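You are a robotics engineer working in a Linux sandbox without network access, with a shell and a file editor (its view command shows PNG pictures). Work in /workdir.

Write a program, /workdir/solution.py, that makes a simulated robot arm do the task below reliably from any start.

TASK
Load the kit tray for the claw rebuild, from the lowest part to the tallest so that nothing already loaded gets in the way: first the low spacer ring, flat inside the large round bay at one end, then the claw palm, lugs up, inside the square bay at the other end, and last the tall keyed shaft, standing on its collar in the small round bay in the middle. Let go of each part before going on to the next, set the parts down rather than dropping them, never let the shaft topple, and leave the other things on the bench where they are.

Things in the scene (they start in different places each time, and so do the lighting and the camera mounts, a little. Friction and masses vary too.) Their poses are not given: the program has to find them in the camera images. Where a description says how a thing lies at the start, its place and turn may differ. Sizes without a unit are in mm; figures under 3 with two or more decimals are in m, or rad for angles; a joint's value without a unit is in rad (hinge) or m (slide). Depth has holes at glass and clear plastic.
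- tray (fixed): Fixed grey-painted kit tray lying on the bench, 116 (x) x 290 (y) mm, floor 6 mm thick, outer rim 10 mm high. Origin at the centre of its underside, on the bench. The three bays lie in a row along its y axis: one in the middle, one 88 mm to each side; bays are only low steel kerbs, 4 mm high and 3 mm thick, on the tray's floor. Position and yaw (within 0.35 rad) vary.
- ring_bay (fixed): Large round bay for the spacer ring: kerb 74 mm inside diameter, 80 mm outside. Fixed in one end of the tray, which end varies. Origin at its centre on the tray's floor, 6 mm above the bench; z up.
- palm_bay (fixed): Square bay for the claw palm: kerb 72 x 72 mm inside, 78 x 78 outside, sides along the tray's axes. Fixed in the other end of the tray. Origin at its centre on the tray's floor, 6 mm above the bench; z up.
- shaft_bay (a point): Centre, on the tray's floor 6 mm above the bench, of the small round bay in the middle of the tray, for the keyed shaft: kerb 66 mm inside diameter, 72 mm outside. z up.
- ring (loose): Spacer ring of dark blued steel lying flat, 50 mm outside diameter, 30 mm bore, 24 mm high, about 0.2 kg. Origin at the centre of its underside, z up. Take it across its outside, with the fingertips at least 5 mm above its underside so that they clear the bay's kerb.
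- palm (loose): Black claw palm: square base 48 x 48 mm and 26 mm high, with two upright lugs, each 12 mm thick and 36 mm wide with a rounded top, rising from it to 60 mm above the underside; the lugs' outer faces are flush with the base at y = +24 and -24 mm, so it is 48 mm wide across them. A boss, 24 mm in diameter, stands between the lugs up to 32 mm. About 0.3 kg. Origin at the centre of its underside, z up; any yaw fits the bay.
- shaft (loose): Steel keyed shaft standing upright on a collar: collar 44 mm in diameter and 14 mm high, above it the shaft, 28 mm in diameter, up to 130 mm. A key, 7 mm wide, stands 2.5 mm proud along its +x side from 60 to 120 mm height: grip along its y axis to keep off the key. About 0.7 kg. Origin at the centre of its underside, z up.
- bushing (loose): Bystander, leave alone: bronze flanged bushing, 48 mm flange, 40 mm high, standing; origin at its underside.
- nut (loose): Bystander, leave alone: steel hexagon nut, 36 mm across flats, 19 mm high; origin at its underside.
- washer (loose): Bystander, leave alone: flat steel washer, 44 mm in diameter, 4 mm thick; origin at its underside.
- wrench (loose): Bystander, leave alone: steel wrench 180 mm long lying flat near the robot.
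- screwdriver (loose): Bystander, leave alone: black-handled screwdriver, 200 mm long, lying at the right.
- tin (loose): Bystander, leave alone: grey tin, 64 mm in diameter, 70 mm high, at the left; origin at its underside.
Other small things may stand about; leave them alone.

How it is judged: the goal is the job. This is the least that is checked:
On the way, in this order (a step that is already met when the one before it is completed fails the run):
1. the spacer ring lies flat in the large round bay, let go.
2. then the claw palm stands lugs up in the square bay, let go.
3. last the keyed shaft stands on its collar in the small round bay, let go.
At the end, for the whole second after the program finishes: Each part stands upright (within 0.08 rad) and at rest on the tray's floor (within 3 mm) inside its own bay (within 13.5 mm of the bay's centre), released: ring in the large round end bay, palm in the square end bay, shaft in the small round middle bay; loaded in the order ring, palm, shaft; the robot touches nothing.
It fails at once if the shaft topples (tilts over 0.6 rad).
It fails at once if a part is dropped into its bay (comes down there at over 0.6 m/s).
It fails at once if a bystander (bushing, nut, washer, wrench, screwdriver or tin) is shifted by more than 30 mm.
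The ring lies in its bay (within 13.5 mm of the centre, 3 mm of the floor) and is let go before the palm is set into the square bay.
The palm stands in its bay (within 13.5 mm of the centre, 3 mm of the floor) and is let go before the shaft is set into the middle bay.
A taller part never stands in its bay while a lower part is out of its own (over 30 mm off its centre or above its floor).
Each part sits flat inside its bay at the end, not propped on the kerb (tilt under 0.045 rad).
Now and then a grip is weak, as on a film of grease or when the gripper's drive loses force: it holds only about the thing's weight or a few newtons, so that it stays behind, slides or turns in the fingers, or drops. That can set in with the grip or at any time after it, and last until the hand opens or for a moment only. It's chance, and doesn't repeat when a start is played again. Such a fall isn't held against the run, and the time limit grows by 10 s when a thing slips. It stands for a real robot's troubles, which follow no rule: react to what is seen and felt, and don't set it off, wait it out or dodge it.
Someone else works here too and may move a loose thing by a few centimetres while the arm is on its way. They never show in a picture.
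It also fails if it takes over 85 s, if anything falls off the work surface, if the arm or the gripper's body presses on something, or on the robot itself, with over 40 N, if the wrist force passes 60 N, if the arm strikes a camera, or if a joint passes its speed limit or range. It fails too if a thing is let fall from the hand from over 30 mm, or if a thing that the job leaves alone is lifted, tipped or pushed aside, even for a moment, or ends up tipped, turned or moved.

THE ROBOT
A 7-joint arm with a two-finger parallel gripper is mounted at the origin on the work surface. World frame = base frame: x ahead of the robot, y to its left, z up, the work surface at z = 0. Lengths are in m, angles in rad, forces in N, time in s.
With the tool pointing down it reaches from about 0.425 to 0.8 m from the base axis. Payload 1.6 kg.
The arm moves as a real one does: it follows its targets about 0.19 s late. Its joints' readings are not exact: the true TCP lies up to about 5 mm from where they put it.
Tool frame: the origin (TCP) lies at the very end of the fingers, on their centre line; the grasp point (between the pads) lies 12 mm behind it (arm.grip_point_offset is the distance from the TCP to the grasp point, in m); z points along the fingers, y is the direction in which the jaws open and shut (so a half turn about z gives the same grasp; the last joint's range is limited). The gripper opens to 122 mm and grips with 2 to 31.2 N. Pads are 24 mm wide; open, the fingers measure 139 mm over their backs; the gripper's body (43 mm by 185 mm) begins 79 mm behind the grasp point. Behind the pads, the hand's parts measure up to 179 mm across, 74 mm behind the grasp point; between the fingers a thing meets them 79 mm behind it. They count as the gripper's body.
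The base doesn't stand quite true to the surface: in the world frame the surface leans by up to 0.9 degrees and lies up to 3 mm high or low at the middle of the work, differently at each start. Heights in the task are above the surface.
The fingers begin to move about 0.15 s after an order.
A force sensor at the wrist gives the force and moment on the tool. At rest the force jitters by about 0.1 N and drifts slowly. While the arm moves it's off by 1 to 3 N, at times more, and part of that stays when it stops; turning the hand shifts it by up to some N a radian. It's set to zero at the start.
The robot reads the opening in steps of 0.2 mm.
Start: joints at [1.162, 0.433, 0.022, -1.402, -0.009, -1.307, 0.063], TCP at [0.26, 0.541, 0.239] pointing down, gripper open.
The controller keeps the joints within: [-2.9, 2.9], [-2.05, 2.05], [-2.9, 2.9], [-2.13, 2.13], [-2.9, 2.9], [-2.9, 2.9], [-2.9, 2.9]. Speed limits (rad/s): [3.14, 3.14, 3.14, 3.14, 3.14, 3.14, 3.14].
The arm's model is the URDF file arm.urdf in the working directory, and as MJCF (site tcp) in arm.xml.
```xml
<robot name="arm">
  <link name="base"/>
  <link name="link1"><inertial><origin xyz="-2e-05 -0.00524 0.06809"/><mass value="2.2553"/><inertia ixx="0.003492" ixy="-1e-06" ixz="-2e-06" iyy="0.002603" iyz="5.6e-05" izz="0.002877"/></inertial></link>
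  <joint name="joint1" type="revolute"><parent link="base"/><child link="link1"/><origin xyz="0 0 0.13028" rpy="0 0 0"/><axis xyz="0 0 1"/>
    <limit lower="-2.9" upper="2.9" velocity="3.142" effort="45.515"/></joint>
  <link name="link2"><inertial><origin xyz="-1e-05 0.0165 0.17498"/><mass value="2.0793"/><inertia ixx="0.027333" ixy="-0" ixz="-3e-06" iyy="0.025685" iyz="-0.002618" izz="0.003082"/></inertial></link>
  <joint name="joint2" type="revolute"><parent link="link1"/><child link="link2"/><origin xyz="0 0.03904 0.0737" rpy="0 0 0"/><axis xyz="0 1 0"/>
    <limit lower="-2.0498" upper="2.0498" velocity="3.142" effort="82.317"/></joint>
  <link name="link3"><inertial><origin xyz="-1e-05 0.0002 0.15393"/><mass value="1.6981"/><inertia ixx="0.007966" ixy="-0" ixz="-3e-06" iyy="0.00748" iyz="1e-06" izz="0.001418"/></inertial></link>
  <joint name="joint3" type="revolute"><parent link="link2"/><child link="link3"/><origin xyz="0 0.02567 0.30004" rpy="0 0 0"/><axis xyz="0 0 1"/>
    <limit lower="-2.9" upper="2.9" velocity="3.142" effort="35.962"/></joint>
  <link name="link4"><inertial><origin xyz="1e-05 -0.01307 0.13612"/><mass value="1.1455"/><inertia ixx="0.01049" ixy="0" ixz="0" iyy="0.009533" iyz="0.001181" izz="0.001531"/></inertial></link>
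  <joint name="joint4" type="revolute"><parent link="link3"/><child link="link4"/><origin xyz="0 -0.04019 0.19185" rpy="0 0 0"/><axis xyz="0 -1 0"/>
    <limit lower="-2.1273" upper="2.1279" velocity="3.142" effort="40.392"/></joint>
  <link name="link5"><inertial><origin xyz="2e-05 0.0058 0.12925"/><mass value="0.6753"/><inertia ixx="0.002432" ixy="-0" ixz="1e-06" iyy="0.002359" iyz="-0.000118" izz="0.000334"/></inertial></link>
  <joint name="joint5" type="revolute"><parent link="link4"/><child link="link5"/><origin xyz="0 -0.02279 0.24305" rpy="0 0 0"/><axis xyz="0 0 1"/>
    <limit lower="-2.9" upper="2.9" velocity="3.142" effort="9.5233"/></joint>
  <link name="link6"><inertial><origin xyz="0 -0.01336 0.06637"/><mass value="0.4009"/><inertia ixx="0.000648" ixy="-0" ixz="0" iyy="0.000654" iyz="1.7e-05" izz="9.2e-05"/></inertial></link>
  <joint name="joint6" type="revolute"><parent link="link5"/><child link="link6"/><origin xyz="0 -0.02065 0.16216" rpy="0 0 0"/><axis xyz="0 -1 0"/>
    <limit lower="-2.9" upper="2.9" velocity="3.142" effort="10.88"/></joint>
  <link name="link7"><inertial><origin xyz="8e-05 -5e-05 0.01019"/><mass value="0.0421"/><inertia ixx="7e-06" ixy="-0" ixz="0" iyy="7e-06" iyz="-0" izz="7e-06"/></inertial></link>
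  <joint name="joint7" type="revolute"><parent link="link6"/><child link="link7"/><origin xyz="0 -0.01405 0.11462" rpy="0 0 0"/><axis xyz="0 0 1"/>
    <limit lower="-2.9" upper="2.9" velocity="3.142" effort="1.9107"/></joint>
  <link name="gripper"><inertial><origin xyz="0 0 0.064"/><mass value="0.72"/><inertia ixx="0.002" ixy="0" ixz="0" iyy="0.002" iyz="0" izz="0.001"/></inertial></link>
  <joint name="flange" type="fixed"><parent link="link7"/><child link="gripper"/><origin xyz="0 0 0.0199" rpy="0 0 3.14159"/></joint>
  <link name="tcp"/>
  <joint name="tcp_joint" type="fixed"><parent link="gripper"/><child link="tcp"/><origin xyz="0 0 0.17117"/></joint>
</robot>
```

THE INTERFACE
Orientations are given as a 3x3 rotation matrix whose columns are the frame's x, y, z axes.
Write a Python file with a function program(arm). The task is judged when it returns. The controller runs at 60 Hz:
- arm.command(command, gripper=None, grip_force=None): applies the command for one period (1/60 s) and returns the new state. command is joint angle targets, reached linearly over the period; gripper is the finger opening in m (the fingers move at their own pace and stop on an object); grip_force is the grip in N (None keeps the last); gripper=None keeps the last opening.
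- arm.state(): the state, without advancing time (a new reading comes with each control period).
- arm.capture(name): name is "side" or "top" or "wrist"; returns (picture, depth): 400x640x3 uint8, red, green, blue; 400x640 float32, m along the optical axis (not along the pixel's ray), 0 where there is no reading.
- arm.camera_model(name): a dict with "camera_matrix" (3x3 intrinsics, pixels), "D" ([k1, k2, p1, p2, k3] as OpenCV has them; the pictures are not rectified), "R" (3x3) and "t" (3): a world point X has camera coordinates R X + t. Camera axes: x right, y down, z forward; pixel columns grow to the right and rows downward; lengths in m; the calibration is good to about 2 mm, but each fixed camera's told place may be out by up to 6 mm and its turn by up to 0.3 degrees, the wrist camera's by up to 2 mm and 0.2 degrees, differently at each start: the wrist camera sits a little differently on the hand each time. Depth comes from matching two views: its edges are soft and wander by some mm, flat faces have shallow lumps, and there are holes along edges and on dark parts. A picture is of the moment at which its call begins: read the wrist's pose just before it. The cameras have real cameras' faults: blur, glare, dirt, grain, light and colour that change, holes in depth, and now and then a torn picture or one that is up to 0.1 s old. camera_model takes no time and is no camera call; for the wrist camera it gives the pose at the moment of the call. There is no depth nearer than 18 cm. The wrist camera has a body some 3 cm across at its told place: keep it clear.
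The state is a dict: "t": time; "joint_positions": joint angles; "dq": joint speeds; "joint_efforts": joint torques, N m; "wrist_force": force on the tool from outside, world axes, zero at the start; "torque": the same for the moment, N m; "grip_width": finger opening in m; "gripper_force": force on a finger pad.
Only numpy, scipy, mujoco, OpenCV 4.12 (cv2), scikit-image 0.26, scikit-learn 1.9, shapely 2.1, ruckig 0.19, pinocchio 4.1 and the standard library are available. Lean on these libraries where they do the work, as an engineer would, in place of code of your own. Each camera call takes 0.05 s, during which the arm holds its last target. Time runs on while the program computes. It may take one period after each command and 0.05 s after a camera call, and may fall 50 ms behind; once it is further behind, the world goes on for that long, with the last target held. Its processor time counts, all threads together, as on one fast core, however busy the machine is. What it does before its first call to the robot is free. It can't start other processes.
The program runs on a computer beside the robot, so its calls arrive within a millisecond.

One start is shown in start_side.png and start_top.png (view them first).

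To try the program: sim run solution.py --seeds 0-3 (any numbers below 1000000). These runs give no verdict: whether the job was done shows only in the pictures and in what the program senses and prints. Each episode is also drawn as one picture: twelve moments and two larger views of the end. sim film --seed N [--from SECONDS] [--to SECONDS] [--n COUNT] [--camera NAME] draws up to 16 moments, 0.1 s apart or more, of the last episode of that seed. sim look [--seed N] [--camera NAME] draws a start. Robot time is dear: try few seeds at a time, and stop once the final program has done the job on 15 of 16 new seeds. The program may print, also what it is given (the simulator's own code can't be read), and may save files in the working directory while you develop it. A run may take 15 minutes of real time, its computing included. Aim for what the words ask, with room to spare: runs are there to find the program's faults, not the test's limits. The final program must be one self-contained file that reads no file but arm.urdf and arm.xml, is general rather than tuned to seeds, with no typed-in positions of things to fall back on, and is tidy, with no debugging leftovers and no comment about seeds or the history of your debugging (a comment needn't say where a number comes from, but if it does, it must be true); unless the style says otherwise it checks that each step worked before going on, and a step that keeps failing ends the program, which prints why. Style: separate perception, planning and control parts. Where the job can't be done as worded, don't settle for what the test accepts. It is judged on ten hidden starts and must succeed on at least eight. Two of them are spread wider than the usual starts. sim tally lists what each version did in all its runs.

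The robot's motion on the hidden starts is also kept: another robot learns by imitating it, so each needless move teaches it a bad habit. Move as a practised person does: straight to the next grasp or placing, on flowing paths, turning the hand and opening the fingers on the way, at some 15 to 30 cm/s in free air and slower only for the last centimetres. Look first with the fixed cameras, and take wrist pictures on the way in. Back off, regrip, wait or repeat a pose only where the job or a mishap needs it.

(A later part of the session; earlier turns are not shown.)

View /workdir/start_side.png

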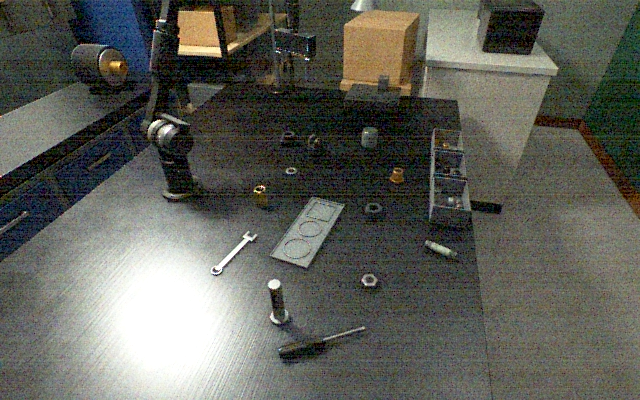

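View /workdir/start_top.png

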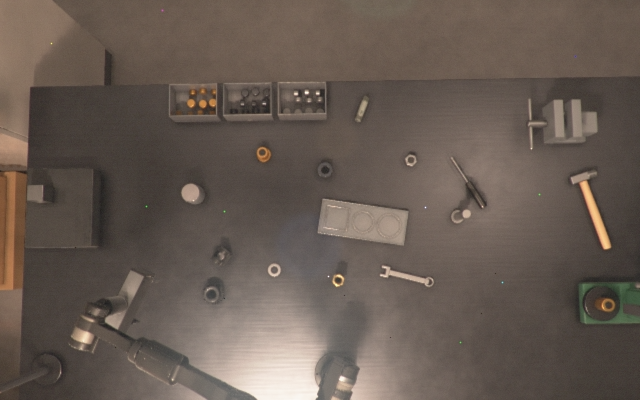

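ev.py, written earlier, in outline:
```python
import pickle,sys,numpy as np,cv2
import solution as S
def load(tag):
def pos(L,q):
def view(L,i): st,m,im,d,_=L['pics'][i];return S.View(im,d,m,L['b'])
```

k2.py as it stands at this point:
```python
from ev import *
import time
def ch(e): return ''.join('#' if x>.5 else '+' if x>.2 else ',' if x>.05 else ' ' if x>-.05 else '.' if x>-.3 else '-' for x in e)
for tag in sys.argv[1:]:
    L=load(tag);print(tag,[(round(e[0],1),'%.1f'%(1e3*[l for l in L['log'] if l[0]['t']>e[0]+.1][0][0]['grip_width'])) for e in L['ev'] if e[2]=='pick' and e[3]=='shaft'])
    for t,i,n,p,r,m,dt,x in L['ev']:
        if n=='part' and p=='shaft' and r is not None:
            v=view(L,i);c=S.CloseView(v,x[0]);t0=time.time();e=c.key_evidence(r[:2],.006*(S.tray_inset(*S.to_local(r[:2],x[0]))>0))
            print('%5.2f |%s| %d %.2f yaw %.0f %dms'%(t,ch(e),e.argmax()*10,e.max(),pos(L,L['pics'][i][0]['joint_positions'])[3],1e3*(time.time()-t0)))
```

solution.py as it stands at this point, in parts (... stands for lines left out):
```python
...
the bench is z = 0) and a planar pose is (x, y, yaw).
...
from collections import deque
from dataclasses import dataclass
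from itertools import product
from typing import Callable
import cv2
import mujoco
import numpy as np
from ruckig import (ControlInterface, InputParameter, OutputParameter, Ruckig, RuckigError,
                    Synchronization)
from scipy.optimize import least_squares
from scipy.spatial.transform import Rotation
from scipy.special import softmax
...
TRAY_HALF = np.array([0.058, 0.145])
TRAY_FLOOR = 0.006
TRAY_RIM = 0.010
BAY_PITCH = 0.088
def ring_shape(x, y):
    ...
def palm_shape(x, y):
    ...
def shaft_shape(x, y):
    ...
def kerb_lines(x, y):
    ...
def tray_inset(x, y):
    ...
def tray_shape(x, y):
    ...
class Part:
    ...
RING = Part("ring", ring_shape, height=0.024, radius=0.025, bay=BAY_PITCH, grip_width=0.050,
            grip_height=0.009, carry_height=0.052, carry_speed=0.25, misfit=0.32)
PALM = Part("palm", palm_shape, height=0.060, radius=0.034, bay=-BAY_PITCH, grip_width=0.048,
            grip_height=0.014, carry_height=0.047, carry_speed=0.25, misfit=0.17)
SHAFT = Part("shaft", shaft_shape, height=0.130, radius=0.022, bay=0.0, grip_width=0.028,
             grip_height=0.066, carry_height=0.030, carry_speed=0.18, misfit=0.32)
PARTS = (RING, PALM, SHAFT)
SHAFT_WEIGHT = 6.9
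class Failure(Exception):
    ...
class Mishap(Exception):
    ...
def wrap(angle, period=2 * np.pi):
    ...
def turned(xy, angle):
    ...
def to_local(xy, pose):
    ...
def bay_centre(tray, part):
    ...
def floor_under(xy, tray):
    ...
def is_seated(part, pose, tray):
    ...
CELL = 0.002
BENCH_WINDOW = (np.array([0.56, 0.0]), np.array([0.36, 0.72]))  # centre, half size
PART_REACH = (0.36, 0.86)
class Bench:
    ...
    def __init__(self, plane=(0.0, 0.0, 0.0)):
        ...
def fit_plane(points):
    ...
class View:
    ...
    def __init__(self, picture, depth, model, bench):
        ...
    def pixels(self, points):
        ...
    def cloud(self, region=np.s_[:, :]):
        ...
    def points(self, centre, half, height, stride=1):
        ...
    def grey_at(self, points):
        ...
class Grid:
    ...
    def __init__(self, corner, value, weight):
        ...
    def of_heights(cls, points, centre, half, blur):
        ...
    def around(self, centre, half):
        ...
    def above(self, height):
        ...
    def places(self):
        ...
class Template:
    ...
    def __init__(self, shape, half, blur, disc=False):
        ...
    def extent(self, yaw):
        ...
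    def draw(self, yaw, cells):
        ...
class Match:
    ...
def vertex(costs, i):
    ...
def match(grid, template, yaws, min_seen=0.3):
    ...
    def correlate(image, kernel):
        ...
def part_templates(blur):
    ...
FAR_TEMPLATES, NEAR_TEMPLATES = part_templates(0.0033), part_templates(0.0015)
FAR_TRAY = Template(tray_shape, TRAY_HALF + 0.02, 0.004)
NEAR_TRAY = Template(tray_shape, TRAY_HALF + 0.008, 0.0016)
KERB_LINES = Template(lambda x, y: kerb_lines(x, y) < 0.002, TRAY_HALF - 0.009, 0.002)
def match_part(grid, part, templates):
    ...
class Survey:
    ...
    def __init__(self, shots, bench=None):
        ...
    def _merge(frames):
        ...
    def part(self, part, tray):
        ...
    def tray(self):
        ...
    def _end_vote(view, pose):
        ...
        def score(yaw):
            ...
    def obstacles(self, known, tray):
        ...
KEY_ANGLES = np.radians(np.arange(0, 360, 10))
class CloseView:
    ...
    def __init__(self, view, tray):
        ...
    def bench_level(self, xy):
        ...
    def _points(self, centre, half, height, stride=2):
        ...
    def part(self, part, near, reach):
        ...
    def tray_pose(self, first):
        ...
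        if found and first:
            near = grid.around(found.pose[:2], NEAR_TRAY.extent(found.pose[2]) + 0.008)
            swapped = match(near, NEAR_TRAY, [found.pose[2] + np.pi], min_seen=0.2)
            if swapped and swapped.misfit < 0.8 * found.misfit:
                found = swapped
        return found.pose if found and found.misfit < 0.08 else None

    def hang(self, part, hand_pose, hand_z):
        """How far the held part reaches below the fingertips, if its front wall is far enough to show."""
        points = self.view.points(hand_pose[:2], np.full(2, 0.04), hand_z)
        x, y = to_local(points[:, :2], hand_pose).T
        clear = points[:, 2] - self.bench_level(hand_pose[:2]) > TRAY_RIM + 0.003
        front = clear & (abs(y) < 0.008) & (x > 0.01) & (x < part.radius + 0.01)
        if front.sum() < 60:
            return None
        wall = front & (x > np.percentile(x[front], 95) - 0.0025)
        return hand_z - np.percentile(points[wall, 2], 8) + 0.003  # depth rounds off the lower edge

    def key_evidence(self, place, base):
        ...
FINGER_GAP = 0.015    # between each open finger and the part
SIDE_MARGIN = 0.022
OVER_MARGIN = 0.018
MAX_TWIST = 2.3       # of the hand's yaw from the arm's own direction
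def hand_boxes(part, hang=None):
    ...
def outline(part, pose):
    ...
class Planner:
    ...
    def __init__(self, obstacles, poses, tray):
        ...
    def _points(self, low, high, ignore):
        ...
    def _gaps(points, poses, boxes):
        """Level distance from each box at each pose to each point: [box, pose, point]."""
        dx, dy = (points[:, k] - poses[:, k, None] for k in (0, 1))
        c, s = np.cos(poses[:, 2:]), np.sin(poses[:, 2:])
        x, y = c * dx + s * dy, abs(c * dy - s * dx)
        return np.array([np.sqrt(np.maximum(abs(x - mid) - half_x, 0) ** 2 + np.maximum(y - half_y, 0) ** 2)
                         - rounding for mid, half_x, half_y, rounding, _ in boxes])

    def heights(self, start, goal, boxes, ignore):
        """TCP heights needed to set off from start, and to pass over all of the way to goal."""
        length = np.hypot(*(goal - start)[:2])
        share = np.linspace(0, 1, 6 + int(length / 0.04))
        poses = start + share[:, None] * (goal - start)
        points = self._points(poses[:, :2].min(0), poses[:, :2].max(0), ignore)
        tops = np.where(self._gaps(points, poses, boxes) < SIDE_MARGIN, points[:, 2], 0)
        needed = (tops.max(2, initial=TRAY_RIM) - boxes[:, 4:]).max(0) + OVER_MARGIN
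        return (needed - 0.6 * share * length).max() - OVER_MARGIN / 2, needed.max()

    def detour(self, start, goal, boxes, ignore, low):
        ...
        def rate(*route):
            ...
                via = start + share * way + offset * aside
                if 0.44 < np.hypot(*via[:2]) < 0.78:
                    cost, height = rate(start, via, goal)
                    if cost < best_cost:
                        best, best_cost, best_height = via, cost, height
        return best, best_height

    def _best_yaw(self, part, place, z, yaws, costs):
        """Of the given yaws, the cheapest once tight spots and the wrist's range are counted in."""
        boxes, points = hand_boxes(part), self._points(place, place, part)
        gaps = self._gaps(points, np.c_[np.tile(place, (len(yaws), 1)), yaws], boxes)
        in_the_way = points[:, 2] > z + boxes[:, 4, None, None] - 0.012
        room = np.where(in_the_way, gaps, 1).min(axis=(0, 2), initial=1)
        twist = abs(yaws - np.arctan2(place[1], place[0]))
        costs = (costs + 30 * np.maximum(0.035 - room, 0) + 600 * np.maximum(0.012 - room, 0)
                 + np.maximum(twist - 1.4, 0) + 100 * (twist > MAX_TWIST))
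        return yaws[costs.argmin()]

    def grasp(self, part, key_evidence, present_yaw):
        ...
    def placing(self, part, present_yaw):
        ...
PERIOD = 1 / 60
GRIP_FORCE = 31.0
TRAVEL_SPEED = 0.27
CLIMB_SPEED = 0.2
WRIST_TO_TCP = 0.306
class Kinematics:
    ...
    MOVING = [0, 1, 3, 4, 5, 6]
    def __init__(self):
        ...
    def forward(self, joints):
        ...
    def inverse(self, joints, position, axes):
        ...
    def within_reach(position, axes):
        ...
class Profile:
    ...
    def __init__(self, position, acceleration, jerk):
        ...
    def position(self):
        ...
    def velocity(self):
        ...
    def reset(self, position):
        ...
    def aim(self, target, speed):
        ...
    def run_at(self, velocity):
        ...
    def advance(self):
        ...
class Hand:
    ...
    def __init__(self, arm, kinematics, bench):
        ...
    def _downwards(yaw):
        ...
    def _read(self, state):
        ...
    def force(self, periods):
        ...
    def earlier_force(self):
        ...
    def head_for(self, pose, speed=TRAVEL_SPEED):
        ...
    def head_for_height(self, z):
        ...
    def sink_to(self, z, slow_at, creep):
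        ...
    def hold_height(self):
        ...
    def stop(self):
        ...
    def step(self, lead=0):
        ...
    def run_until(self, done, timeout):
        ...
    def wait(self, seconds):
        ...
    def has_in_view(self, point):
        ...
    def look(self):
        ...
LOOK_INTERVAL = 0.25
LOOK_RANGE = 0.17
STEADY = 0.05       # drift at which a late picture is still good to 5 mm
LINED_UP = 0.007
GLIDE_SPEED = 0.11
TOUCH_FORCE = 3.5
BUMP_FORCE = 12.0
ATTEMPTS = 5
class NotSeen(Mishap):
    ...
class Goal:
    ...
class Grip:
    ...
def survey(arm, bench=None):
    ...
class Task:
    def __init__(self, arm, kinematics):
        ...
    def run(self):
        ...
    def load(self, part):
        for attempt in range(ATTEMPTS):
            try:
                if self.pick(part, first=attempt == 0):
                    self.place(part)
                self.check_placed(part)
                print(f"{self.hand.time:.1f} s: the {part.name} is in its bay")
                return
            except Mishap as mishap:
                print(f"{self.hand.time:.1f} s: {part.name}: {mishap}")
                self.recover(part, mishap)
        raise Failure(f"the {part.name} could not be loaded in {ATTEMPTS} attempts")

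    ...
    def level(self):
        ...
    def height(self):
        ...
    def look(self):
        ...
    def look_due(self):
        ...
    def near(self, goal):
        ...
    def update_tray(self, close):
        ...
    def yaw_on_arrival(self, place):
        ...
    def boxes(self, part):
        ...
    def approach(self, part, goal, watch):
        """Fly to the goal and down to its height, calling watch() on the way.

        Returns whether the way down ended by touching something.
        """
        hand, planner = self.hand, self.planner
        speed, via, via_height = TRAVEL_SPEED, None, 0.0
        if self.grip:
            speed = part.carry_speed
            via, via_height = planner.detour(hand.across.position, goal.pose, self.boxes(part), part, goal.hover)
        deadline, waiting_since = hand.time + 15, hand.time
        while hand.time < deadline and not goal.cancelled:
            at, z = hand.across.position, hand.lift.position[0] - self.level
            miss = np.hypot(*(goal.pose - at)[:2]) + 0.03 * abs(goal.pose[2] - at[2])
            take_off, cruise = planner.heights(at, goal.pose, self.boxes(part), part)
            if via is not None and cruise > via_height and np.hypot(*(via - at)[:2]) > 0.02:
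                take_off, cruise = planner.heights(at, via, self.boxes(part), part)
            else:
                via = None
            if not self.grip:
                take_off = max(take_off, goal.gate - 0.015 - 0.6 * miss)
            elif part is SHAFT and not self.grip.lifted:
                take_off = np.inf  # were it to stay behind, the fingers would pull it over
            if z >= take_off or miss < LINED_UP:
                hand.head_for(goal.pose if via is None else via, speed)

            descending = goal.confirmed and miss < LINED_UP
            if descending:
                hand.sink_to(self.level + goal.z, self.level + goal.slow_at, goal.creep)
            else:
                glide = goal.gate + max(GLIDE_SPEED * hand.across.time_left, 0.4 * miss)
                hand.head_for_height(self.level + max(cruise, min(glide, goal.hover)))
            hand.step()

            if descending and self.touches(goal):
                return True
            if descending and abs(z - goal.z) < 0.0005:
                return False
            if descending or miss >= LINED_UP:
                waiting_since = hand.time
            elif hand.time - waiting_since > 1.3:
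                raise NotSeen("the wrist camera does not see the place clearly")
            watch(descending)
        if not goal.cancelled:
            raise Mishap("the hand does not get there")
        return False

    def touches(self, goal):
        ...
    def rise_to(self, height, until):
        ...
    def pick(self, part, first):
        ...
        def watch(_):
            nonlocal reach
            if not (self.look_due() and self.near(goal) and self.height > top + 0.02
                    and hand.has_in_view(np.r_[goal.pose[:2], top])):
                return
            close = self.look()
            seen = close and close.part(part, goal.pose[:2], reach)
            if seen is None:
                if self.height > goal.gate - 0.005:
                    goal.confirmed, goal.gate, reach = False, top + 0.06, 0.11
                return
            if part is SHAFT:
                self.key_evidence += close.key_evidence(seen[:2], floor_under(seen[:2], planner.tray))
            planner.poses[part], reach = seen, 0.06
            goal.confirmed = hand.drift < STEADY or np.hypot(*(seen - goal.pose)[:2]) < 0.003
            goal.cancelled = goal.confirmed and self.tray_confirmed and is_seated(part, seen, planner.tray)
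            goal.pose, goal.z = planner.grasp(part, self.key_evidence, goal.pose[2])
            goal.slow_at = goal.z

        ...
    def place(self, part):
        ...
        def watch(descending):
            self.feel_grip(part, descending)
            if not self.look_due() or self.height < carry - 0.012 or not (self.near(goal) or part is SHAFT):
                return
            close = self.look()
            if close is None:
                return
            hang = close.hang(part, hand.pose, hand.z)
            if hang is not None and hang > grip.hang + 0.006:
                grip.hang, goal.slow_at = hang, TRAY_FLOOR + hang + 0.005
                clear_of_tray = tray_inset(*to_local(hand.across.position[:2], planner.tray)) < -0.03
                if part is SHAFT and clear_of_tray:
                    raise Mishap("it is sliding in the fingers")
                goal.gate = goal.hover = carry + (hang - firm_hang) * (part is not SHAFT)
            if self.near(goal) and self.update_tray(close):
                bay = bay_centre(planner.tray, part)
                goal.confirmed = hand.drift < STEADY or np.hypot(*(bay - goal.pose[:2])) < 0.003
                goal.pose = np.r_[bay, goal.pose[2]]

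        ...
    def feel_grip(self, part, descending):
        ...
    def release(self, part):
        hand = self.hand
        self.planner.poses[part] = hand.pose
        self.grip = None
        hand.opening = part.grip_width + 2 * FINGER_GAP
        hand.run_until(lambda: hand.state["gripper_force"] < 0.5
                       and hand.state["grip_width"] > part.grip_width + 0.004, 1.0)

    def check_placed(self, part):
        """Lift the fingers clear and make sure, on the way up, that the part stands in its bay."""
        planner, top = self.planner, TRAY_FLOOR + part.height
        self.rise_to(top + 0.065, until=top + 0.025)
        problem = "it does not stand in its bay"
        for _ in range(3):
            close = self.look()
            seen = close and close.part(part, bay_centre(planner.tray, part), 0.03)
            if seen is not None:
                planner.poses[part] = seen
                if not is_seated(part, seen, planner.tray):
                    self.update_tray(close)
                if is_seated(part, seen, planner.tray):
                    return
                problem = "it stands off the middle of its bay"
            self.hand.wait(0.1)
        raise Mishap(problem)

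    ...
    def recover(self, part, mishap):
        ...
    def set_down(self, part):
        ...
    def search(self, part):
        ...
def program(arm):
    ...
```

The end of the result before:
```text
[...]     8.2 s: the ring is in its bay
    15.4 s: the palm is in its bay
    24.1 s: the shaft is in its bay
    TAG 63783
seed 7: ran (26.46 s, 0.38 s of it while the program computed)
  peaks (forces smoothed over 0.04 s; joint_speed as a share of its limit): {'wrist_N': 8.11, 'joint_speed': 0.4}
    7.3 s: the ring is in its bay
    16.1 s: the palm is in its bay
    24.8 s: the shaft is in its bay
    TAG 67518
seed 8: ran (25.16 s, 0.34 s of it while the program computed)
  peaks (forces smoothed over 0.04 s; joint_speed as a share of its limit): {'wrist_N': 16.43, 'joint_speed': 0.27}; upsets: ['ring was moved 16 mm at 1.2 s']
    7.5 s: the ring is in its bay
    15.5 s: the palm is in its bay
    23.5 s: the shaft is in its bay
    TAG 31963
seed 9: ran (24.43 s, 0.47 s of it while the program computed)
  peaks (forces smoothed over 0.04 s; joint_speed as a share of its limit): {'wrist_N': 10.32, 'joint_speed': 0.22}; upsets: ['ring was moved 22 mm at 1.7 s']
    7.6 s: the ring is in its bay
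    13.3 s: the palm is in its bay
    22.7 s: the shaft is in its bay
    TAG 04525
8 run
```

```bash
cd /workdir; cat > sm.py <<'E'
from ev import *
rows=[]
for tag in sys.argv[1:]:
    L=load(tag);T=np.array([l[0]['t'] for l in L['log']]);P=np.array([pos(L,l[0]['joint_positions']) for l in L['log']]);C=np.array([pos(L,l[1]) for l in L['log']])
    F=np.array([l[0]['wrist_force'] for l in L['log']]);W=np.array([l[0]['grip_width'] for l in L['log']])*1e3;G=np.array([l[0]['gripper_force'] for l in L['log']])
    V=np.linalg.norm(np.gradient(P[:,:3],T,axis=0),axis=1)
    im=np.full((260,1900,3),255,np.uint8);sx=1550/max(T[-1],26)
    def pl(y,c): cv2.polylines(im,[np.c_[T*sx,255-y].astype(np.int32)],False,c,1,cv2.LINE_AA)
    for k in range(0,int(T[-1])+1): cv2.line(im,(int(k*sx),250),(int(k*sx),260),(0,0,0))
    pl(P[:,2],(255,0,0));pl(V*.6,(0,150,0));pl(F[:,2]*4+60,(0,0,255));pl(W,(150,150,150));pl(P[:,3]*.6+170,(200,0,200))
    for p in L['pics']: cv2.circle(im,(int(p[0]['t']*sx),6),2,(0,0,0),-1)
    cv2.polylines(im,[np.c_[1730-P[:,1]*.3,260-(P[:,0]-150)*.38].astype(np.int32)],False,(0,0,0),1,cv2.LINE_AA);cv2.putText(im,tag,(5,25),0,.6,(0,0,0));rows.append(im)
    out=[];tray=None
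    for t,i,n,p,r,m,dt,x in L['ev']:
        k=min(np.searchsorted(T,t),len(T)-1)
        if n=='pick' and r: out.append('%s w%.1f'%(p,W[min(k+25,len(W)-1)]));tp=k;f0=F[k-18:k-8,2].mean()
        if n=='part': last=(r,x[0])
        if n=='approach' and G[k]>10:
            out.append('touch%d z%+.1f'%(r,P[k,2]-x*1e3-6-{'ring':9,'palm':14,'shaft':66}[p]))
            if p=='shaft':
                a=tp+np.argmax(P[tp:,2]>P[tp,2]+12);out.append('minW %.1f'%min(f0-F[j-5:j+1,2].mean() for j in range(a,max(a+1,k-50))))
        if n=='check_placed':
            part={q.name:q for q in S.PARTS}[p];out.append('off%.1f |'%(1e3*np.hypot(*(last[0][:2]-S.bay_centre(last[1],part)))))
    mis={n:max([e[5][0] for e in L['ev'] if e[2]=='part' and e[3]==n and e[4] is not None],default=0) for n in('ring','palm','shaft')}
    print(tag,*out,'mis',*['%.2f'%v for v in mis.values()],'none',sum(e[2] in('part','tray_pose') and e[4] is None for e in L['ev']),'hang',np.ptp([e[4] for e in L['ev'] if e[2]=='hang' and e[4]] or [0]).round(4),'gap',np.diff(T).max().round(2))
cv2.imwrite('d/a.png',np.vstack(rows))
E
T=$(grep TAG runs.txt | tail -8 | awk '{print $2}'); python3 sm.py $T; python3 k2.py $T
```

View /workdir/d/a.png

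```text
42500 ring w49.0 touch0 z+1.0 off2.4 | palm w47.9 touch1 z+0.6 off2.8 | shaft w27.5 touch1 z+1.0 minW 6.3 off2.0 | mis 0.07 0.06 0.07 none 1 hang 0.0012 gap 0.07
96344 ring w49.7 touch0 z+1.1 off2.2 | palm w47.9 touch0 z+1.0 off1.7 | shaft w27.5 touch0 z+0.7 minW 4.9 off0.3 | mis 0.08 0.06 0.06 none 5 hang 0.001 gap 0.07
72693 ring w49.0 touch0 z+0.6 off1.9 | palm w47.9 touch0 z+0.9 off2.3 | shaft w27.5 touch1 z+0.7 minW 4.9 off0.7 | mis 0.07 0.08 0.09 none 1 hang 0.0021 gap 0.07
65806 ring w49.7 touch0 z+0.6 off2.2 | palm w47.9 touch1 z+0.8 off2.6 | shaft w27.5 touch1 z+0.9 minW 5.0 off2.1 | mis 0.08 0.07 0.08 none 1 hang 0.0021 gap 0.07
63783 ring w49.0 touch0 z+1.0 off2.5 | palm w47.9 touch0 z+0.3 off2.0 | shaft w27.5 touch1 z+0.8 minW 4.0 off1.7 | mis 0.08 0.07 0.09 none 2 hang 0.0236 gap 0.07
67518 ring w49.7 touch1 z+0.8 off0.8 | palm w47.9 touch1 z+1.0 off0.7 | shaft w27.5 touch1 z+1.3 minW 3.6 off1.2 | mis 0.07 0.05 0.08 none 3 hang 0.014 gap 0.07
31963 ring w49.5 touch1 z+0.7 off0.5 | palm w47.9 touch0 z+0.7 off0.4 | shaft w27.5 touch1 z+0.7 minW 4.0 off0.7 | mis 0.07 0.08 0.09 none 2 hang 0.0147 gap 0.07
04525 ring w49.7 touch0 z+0.5 off1.7 | palm w47.9 touch1 z+0.9 off2.3 | shaft w27.5 touch1 z+0.7 minW 4.4 off2.5 | mis 0.06 0.07 0.11 none 1 hang 0.0016 gap 0.07
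42500 [(18.3, '27.5')]
16.18 |.+##---------                    ---| 20 1.00 yaw 51 8ms
16.43 |.###------.                    -----| 20 1.00 yaw 46 7ms
16.68 |-###------                     -----| 20 1.00 yaw 42 9ms
16.93 |-###-----                     ----.-| 20 1.00 yaw 33 10ms
17.18 |-###----                      ----.-| 10 1.00 yaw 30 9ms
23.40 |-----###----                     ---| 50 1.00 yaw 67 9ms
96344 [(18.5, '27.5')]
16.35 |                    ----------------| 0 0.00 yaw -42 10ms
16.60 |-                     --------------| 10 0.00 yaw -38 9ms
16.85 |--.                    -----.-------| 30 0.00 yaw -30 9ms
17.10 |---.                     ----.------| 40 0.00 yaw -19 9ms
17.35 |----                     -----------| 40 0.00 yaw -15 9ms
24.08 |                    ----.---------- | 0 0.00 yaw -66 10ms
72693 [(16.8, '27.5')]
13.45 |           .-------.                | 0 0.00 yaw -20 6ms
13.70 |--                         +##------| 280 1.00 yaw -23 6ms
13.95 |---                      +###+------| 280 1.00 yaw -20 6ms
14.20 |----.                    .####------| 270 1.00 yaw -10 5ms
14.45 |-----                     ####------| 280 1.00 yaw -9 5ms
14.70 |---                     +####.------| 270 0.75 yaw -21 5ms
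14.95 |-                     ---.###-------| 270 1.00 yaw -41 6ms
15.20 |                    -----.,## -----.| 270 1.00 yaw -62 7ms
15.45 |                   -------,## ----  | 270 1.00 yaw -74 5ms
15.70 |                   -------+## ---.  | 270 1.00 yaw -77 5ms
21.17 |                     -------+## --- | 290 1.00 yaw -58 6ms
65806 [(19.4, '27.5')]
16.57 |..                         .---.----| 30 0.00 yaw 92 1ms
16.82 |  ----- #+#                         | 100 0.88 yaw 97 1ms
17.07 |--------###.---                     | 90 1.00 yaw 95 5ms
17.32 |--------### --.                    -| 90 1.00 yaw 88 6ms
17.57 |--------###.--                     -| 90 1.00 yaw 88 5ms
17.82 |--------### ---                     | 80 1.00 yaw 96 7ms
18.07 | -------### ---                     | 80 1.00 yaw 100 6ms
18.32 | -------###----                     | 80 1.00 yaw 100 6ms
25.04 |-----+## ---                      --| 60 1.00 yaw 73 7ms
63783 [(19.0, '27.5')]
16.65 |.-----------  ...               ----| 130 0.00 yaw -26 8ms
16.90 |--------.                     #.--.-| 300 0.58 yaw -32 7ms
17.15 |--                      .++#+#------| 290 1.00 yaw -44 6ms
17.40 |                     ----..###------| 270 1.00 yaw -57 5ms
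17.65 |                    -------###----- | 280 1.00 yaw -65 6ms
17.90 |                    ----.--###----- | 270 1.00 yaw -67 7ms
24.15 |                      --------###---| 300 1.00 yaw -48 6ms
67518 [(19.6, '27.5')]
17.40 |----+##-----.                   ----| 50 1.00 yaw 46 7ms
17.65 |----###...                     .----| 50 1.00 yaw 40 7ms
17.90 |----+##.--                     -----| 60 1.00 yaw 44 6ms
18.15 |.---+##.--.                     ----| 50 1.00 yaw 49 6ms
18.40 |.---,## ---                     ----| 50 1.00 yaw 51 6ms
24.82 |---.---###.--                     --| 70 1.00 yaw 78 6ms
31963 [(19.5, '27.5')]
16.68 |       ---------.----               | 0 0.00 yaw 3 7ms
16.93 |. ---       ,+#                .#++#| 350 0.79 yaw 0 7ms
17.18 |------                     -----.###| 330 1.00 yaw 2 7ms
17.43 |-------                     ----.###| 340 1.00 yaw 11 6ms
17.68 |-------                     ----,###| 330 1.00 yaw 12 7ms
17.93 |------                     -----.###| 330 1.00 yaw 1 7ms
18.18 |-----                     ----.--##+| 330 1.00 yaw -7 6ms
18.43 |-----                     -------##+| 330 1.00 yaw -9 8ms
23.57 | ---                     --------###| 340 1.00 yaw -17 7ms
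04525 [(17.3, '27.5')]
15.22 |------------####               -----| 120 1.00 yaw -30 11ms
15.47 |--------.  ,,,               -------| 110 0.08 yaw -37 7ms
15.72 |---                      -----------| 30 0.00 yaw -43 7ms
15.97 |-.                    --------------| 20 0.00 yaw -47 7ms
16.23 |-                     --------------| 10 0.00 yaw -47 7ms
22.74 |------                     -----.---| 60 0.00 yaw 2 7ms
```

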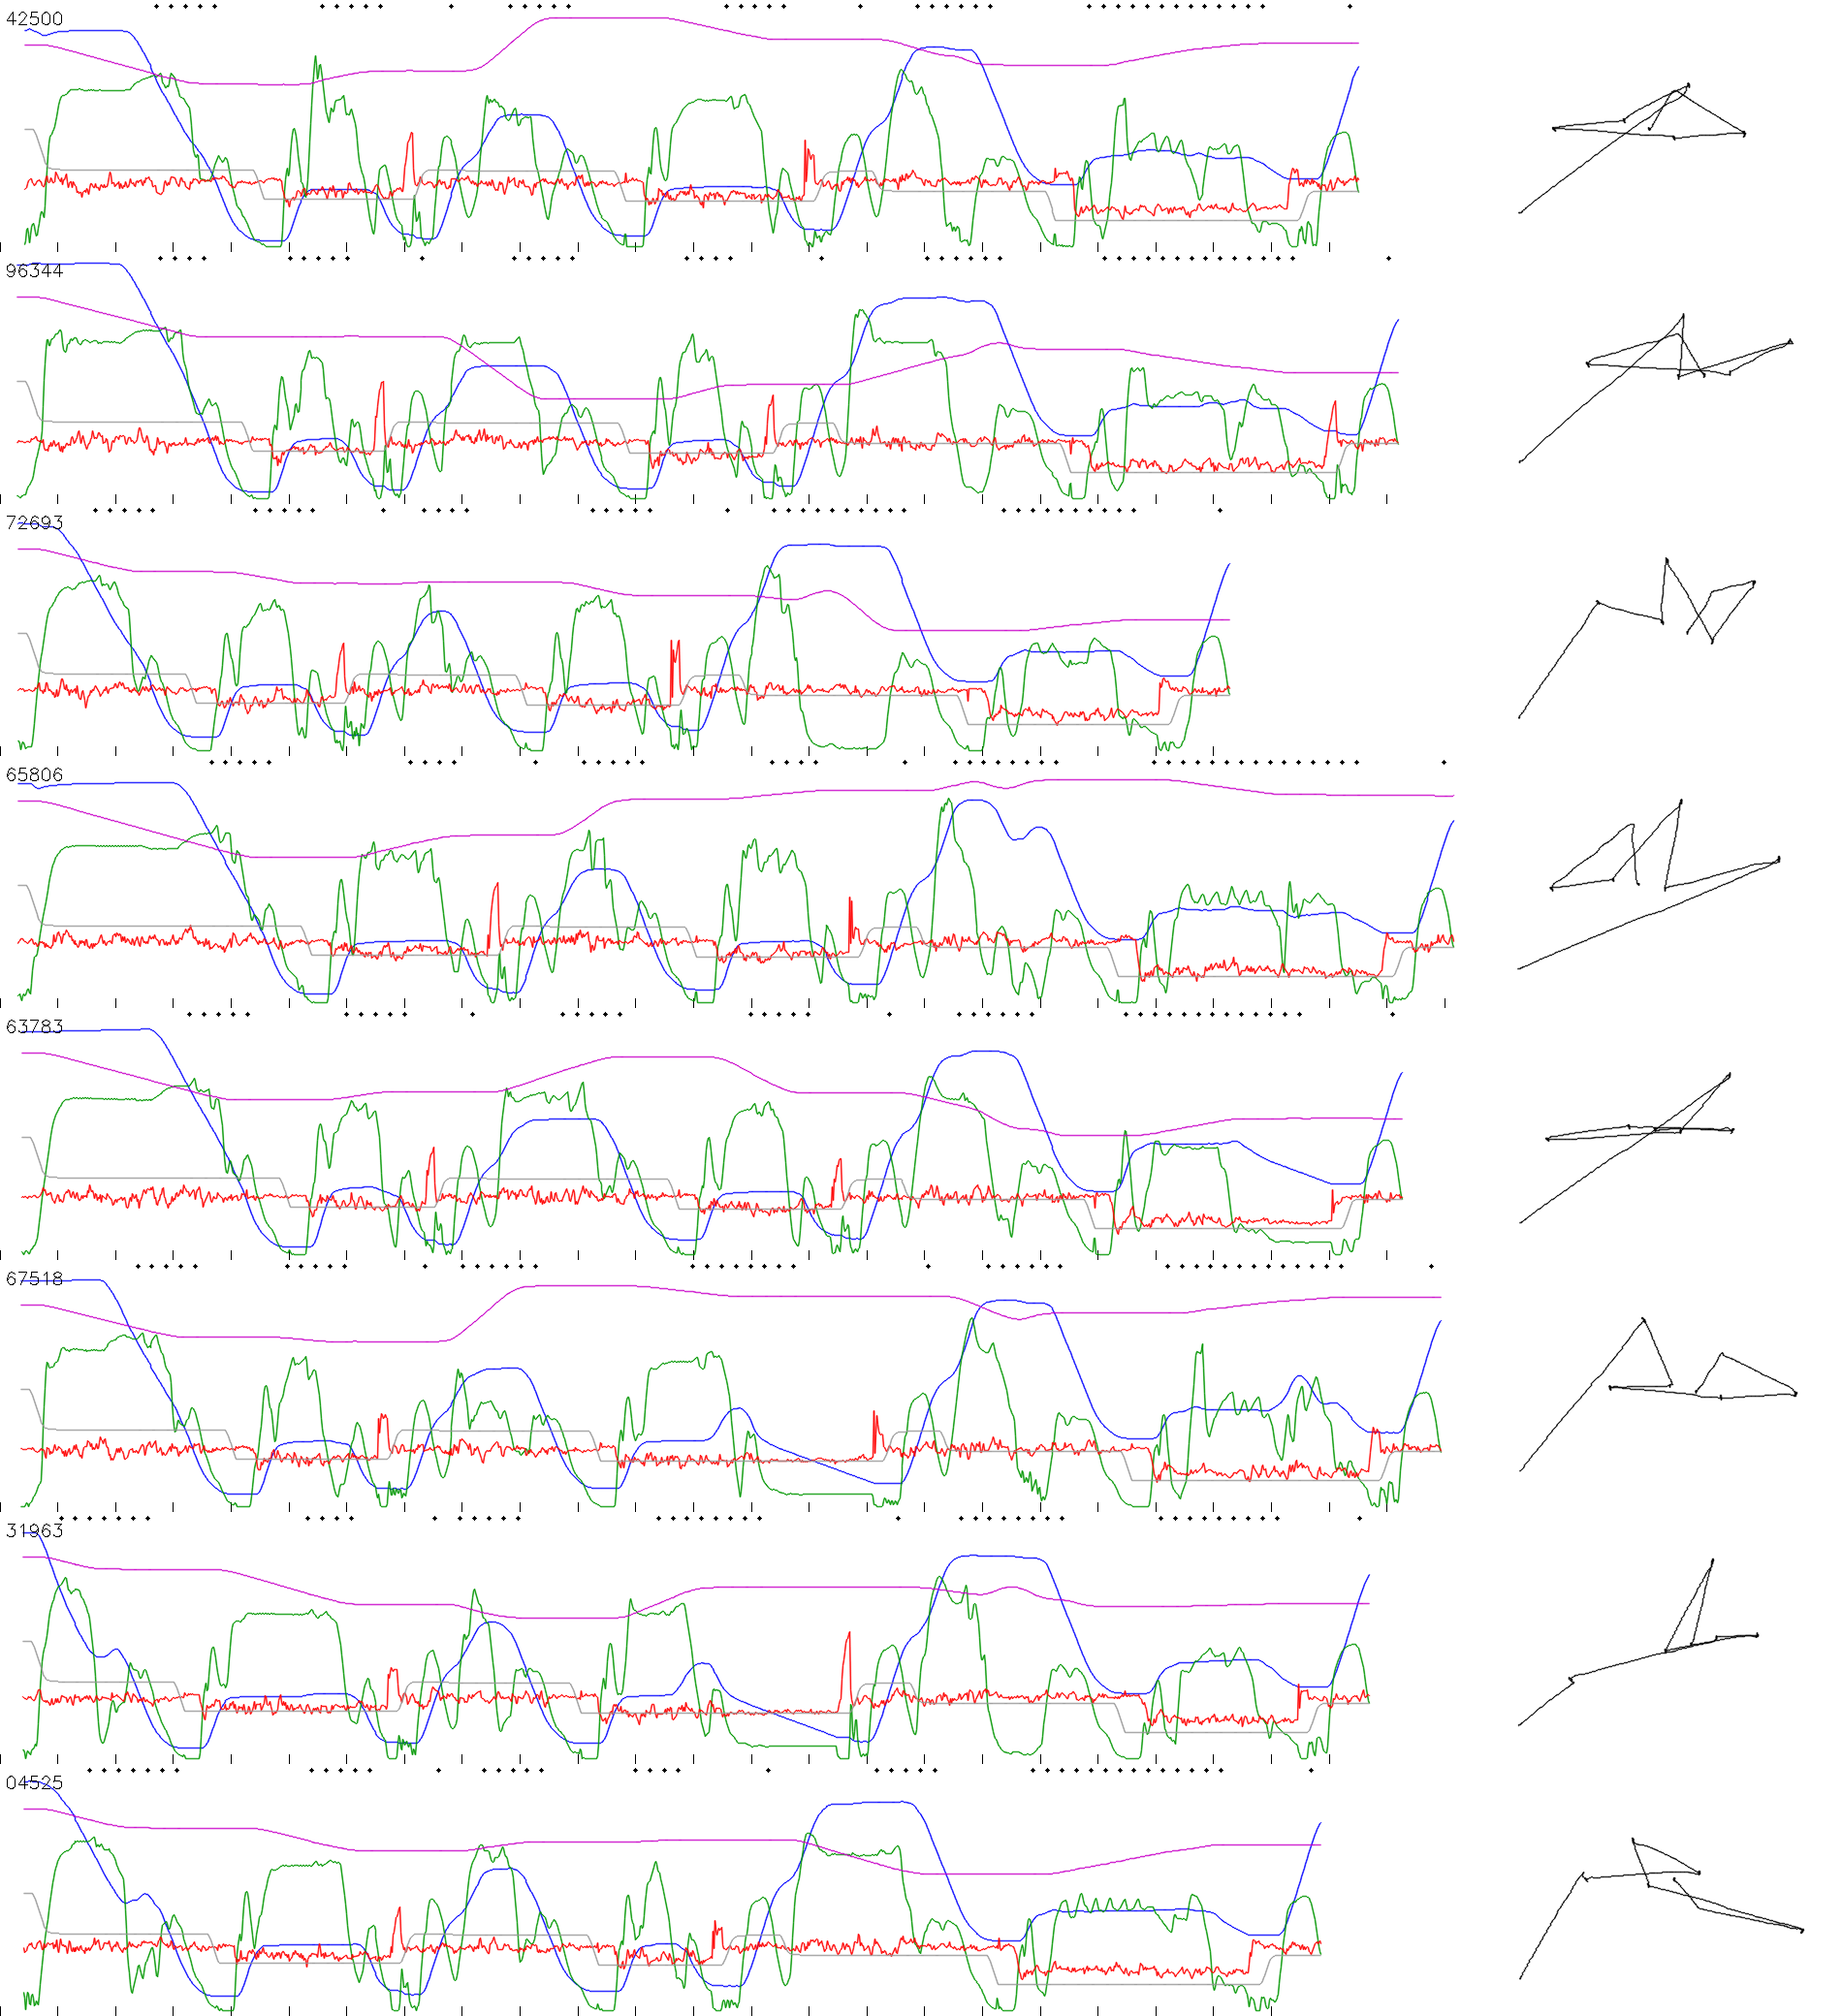

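```bash
cd /workdir; python3 - <<'E'
s=open('p2.py').read()
def rep(a,b):
    global s
    assert s.count(a)==1,(s.count(a),a)
    s=s.replace(a,b)
rep('''    def hang(self, part, hand_pose, hand_z):
        """How far the held part reaches below the fingertips, if its front wall is far enough to show."""
''','''    def hang(self, part, hand_pose, hand_z, ground):
        """How far the held part reaches below the fingertips, if its front wall is far enough to show.

        ground is the height of the tallest thing that may lie beneath the hand.
        """
''')
rep("> TRAY_RIM + 0.003\n        front","> ground + 0.003\n        front")
rep("close.hang(part, hand.pose, hand.z)","close.hang(part, hand.pose, hand.z, planner.ground(hand.pose[:2], part))")
rep('''    def heights(self, start''','''    def ground(self, place, ignore):
        """The height of the tallest thing near a place, with an allowance for error."""
        points = self._points(place, place, ignore)
        return (points[np.hypot(*(points[:, :2] - place).T) < 0.065, 2] + 0.006).max(initial=TRAY_RIM)

    def heights(self, start''')
rep('''    def _best_yaw(''','''    def slide_on(self, at, via, goal, boxes, ignore, height):
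        """Move a detour's steering pose towards the goal as the way opens. None once it is there."""
        for _ in range(2):
            left = np.hypot(*(goal - via)[:2])
            if left < 0.005:
                return None
            onward = via + (goal - via) * 0.005 / left
            if self.heights(at, onward, boxes, ignore)[1] > height + 0.002 and np.hypot(*(via - at)[:2]) > 0.03:
                break
            via = onward
        return via

    def _best_yaw(''')
rep('''            take_off, cruise = planner.heights(at, goal.pose, self.boxes(part), part)
            if via is not None and cruise > via_height and np.hypot(*(via - at)[:2]) > 0.02:
                take_off, cruise = planner.heights(at, via, self.boxes(part), part)
            else:
                via = None
''','''            if via is not None:
                via = planner.slide_on(at, via, goal.pose, self.boxes(part), part, via_height)
            aim = goal.pose if via is None else via
            take_off, cruise = planner.heights(at, aim, self.boxes(part), part)
''')
rep("hand.head_for(goal.pose if via is None else via, speed)","hand.head_for(aim, speed)")
rep('''                glide = goal.gate + max(GLIDE_SPEED * hand.across.time_left, 0.4 * miss)
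                hand.head_for_height(self.level + max(cruise, min(glide, goal.hover)))
''','''                glide = goal.gate + max(GLIDE_SPEED * hand.across.time_left, 0.4 * miss)
                if hand.across.velocity.any():
                    goal.hover = min(goal.hover, glide)
                hand.head_for_height(self.level + max(cruise, goal.gate, goal.hover))
''')
rep('''            if descending and abs(z - goal.z) < 0.0005:
                return False
''','''            if descending and abs(z - goal.z) < 0.0005:
                return bool(self.grip) and hand.run_until(lambda: self.touches(goal), 0.25)
''')
rep('''            goal.pose, goal.z = planner.grasp(part, self.key_evidence, goal.pose[2])
''','''            telling = self.key_evidence.max() > 0.5 or np.hypot(*(seen - hand.pose)[:2]) < 0.05
            goal.pose, goal.z = planner.grasp(part, self.key_evidence * telling, goal.pose[2])
''')
rep("self.rise_to(top + 0.065, until=top + 0.025)","self.rise_to(top + (0.06 if part is PARTS[-1] else 0.1), until=top + 0.025)")
open('p2.py','w').write(s)
E
cat > inject.py <<'E'

# development only: weaken or open the grip once per part
_FAULTS=eval(open('faults.txt').read())
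_cmd=_Proxy.command;_S={'on':None,'done':set()}
_pl=Task.place
def _place(self,part):
    if part.name not in _S['done'] and part.name in _FAULTS:
        _S['done'].add(part.name);_S['on']=dict(part=part,start=self.hand.pose[:2].copy(),t=None,f=_FAULTS[part.name])
    _pl(self,part)
Task.place=_place
def _command(s,q,gripper=None,grip_force=None):
    o=_S['on']
    if o and gripper>0: o=_S['on']=None
    if o:
        h=_T[0].hand;when,force,dur=o['f'];bay=bay_centre(_T[0].planner.tray,o['part'])
        go=np.hypot(*(h.pose[:2]-o['start']))>=when if when>=0 else np.hypot(*(h.pose[:2]-bay))<-when
        if o['t'] is None and go: o['t']=h.time;print('%.2f INJECT'%h.time,o['part'].name,o['f'])
        if o['t'] is not None and h.time-o['t']<dur:
            if force: grip_force=force
            else: gripper=o['part'].grip_width+.003
    return _cmd(s,q,gripper,grip_force)
_Proxy.command=_command
E
cat > runf.sh <<'E'
echo "$2" > faults.txt; cat p1.py p2.py > solution.py; cat solution.py devtail.py inject.py > devf.py; sim run devf.py --seeds $1 | tee -a runs.txt | grep -v printed
E
bash runf.sh 10 "{'ring':(0,0,.5),'palm':(.08,2,9),'shaft':(0,2,9)}"; bash runf.sh 11 "{'ring':(.05,0,.2),'palm':(.06,0,.25),'shaft':(.06,2,9)}";  bash runf.sh 12 "{'ring':(-.08,0,.2),'palm':(-.07,0,.25),'shaft':(.05,4,9)}"
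```

```text
seed 10: ran (37.43 s, 0.38 s of it while the program computed)
  peaks (forces smoothed over 0.04 s; joint_speed as a share of its limit): {'wrist_N': 11.66, 'joint_speed': 0.48}
    4.20 INJECT ring (0, 0, 0.5)
    4.9 s: ring: it slipped out of the fingers
    9.9 s: the ring is in its bay
    14.75 INJECT palm (0.08, 2, 9)
    15.2 s: palm: it slipped out of the fingers
    21.2 s: the palm is in its bay
    25.82 INJECT shaft (0, 2, 9)
    26.4 s: shaft: it is sliding in the fingers
    35.7 s: the shaft is in its bay
    TAG 96884
seed 10 drawn, picture: /workdir/pics/film_38_10.png
1 run
seed 11: ran (40.17 s, 0.48 s of it while the program computed)
  peaks (forces smoothed over 0.04 s; joint_speed as a share of its limit): {'wrist_N': 10.68, 'joint_speed': 0.5}
    6.31 INJECT ring (0.05, 0, 0.2)
    6.7 s: ring: it slipped out of the fingers
    11.5 s: the ring is in its bay
    15.96 INJECT palm (0.06, 0, 0.25)
    16.4 s: palm: it slipped out of the fingers
    22.7 s: the palm is in its bay
    27.44 INJECT shaft (0.06, 2, 9)
    27.5 s: shaft: it is sliding in the fingers
    31.0 s: shaft: its weight is not on the hand
    38.4 s: the shaft is in its bay
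    TAG 08297
seed 11 drawn, picture: /workdir/pics/film_39_11.png
1 run
seed 12: ran (30.92 s, 0.39 s of it while the program computed)
  peaks (forces smoothed over 0.04 s; joint_speed as a share of its limit): {'wrist_N': 15.02, 'joint_speed': 0.51}
    4.89 INJECT ring (-0.08, 0, 0.2)
    5.4 s: ring: it slipped out of the fingers
    9.6 s: the ring is in its bay
    13.9 s: palm: it slipped out of the fingers
    20.3 s: the palm is in its bay
    26.41 INJECT shaft (0.05, 4, 9)
    29.3 s: the shaft is in its bay
    TAG 69794
seed 12 drawn, picture: /workdir/pics/film_40_12.png
1 run
```

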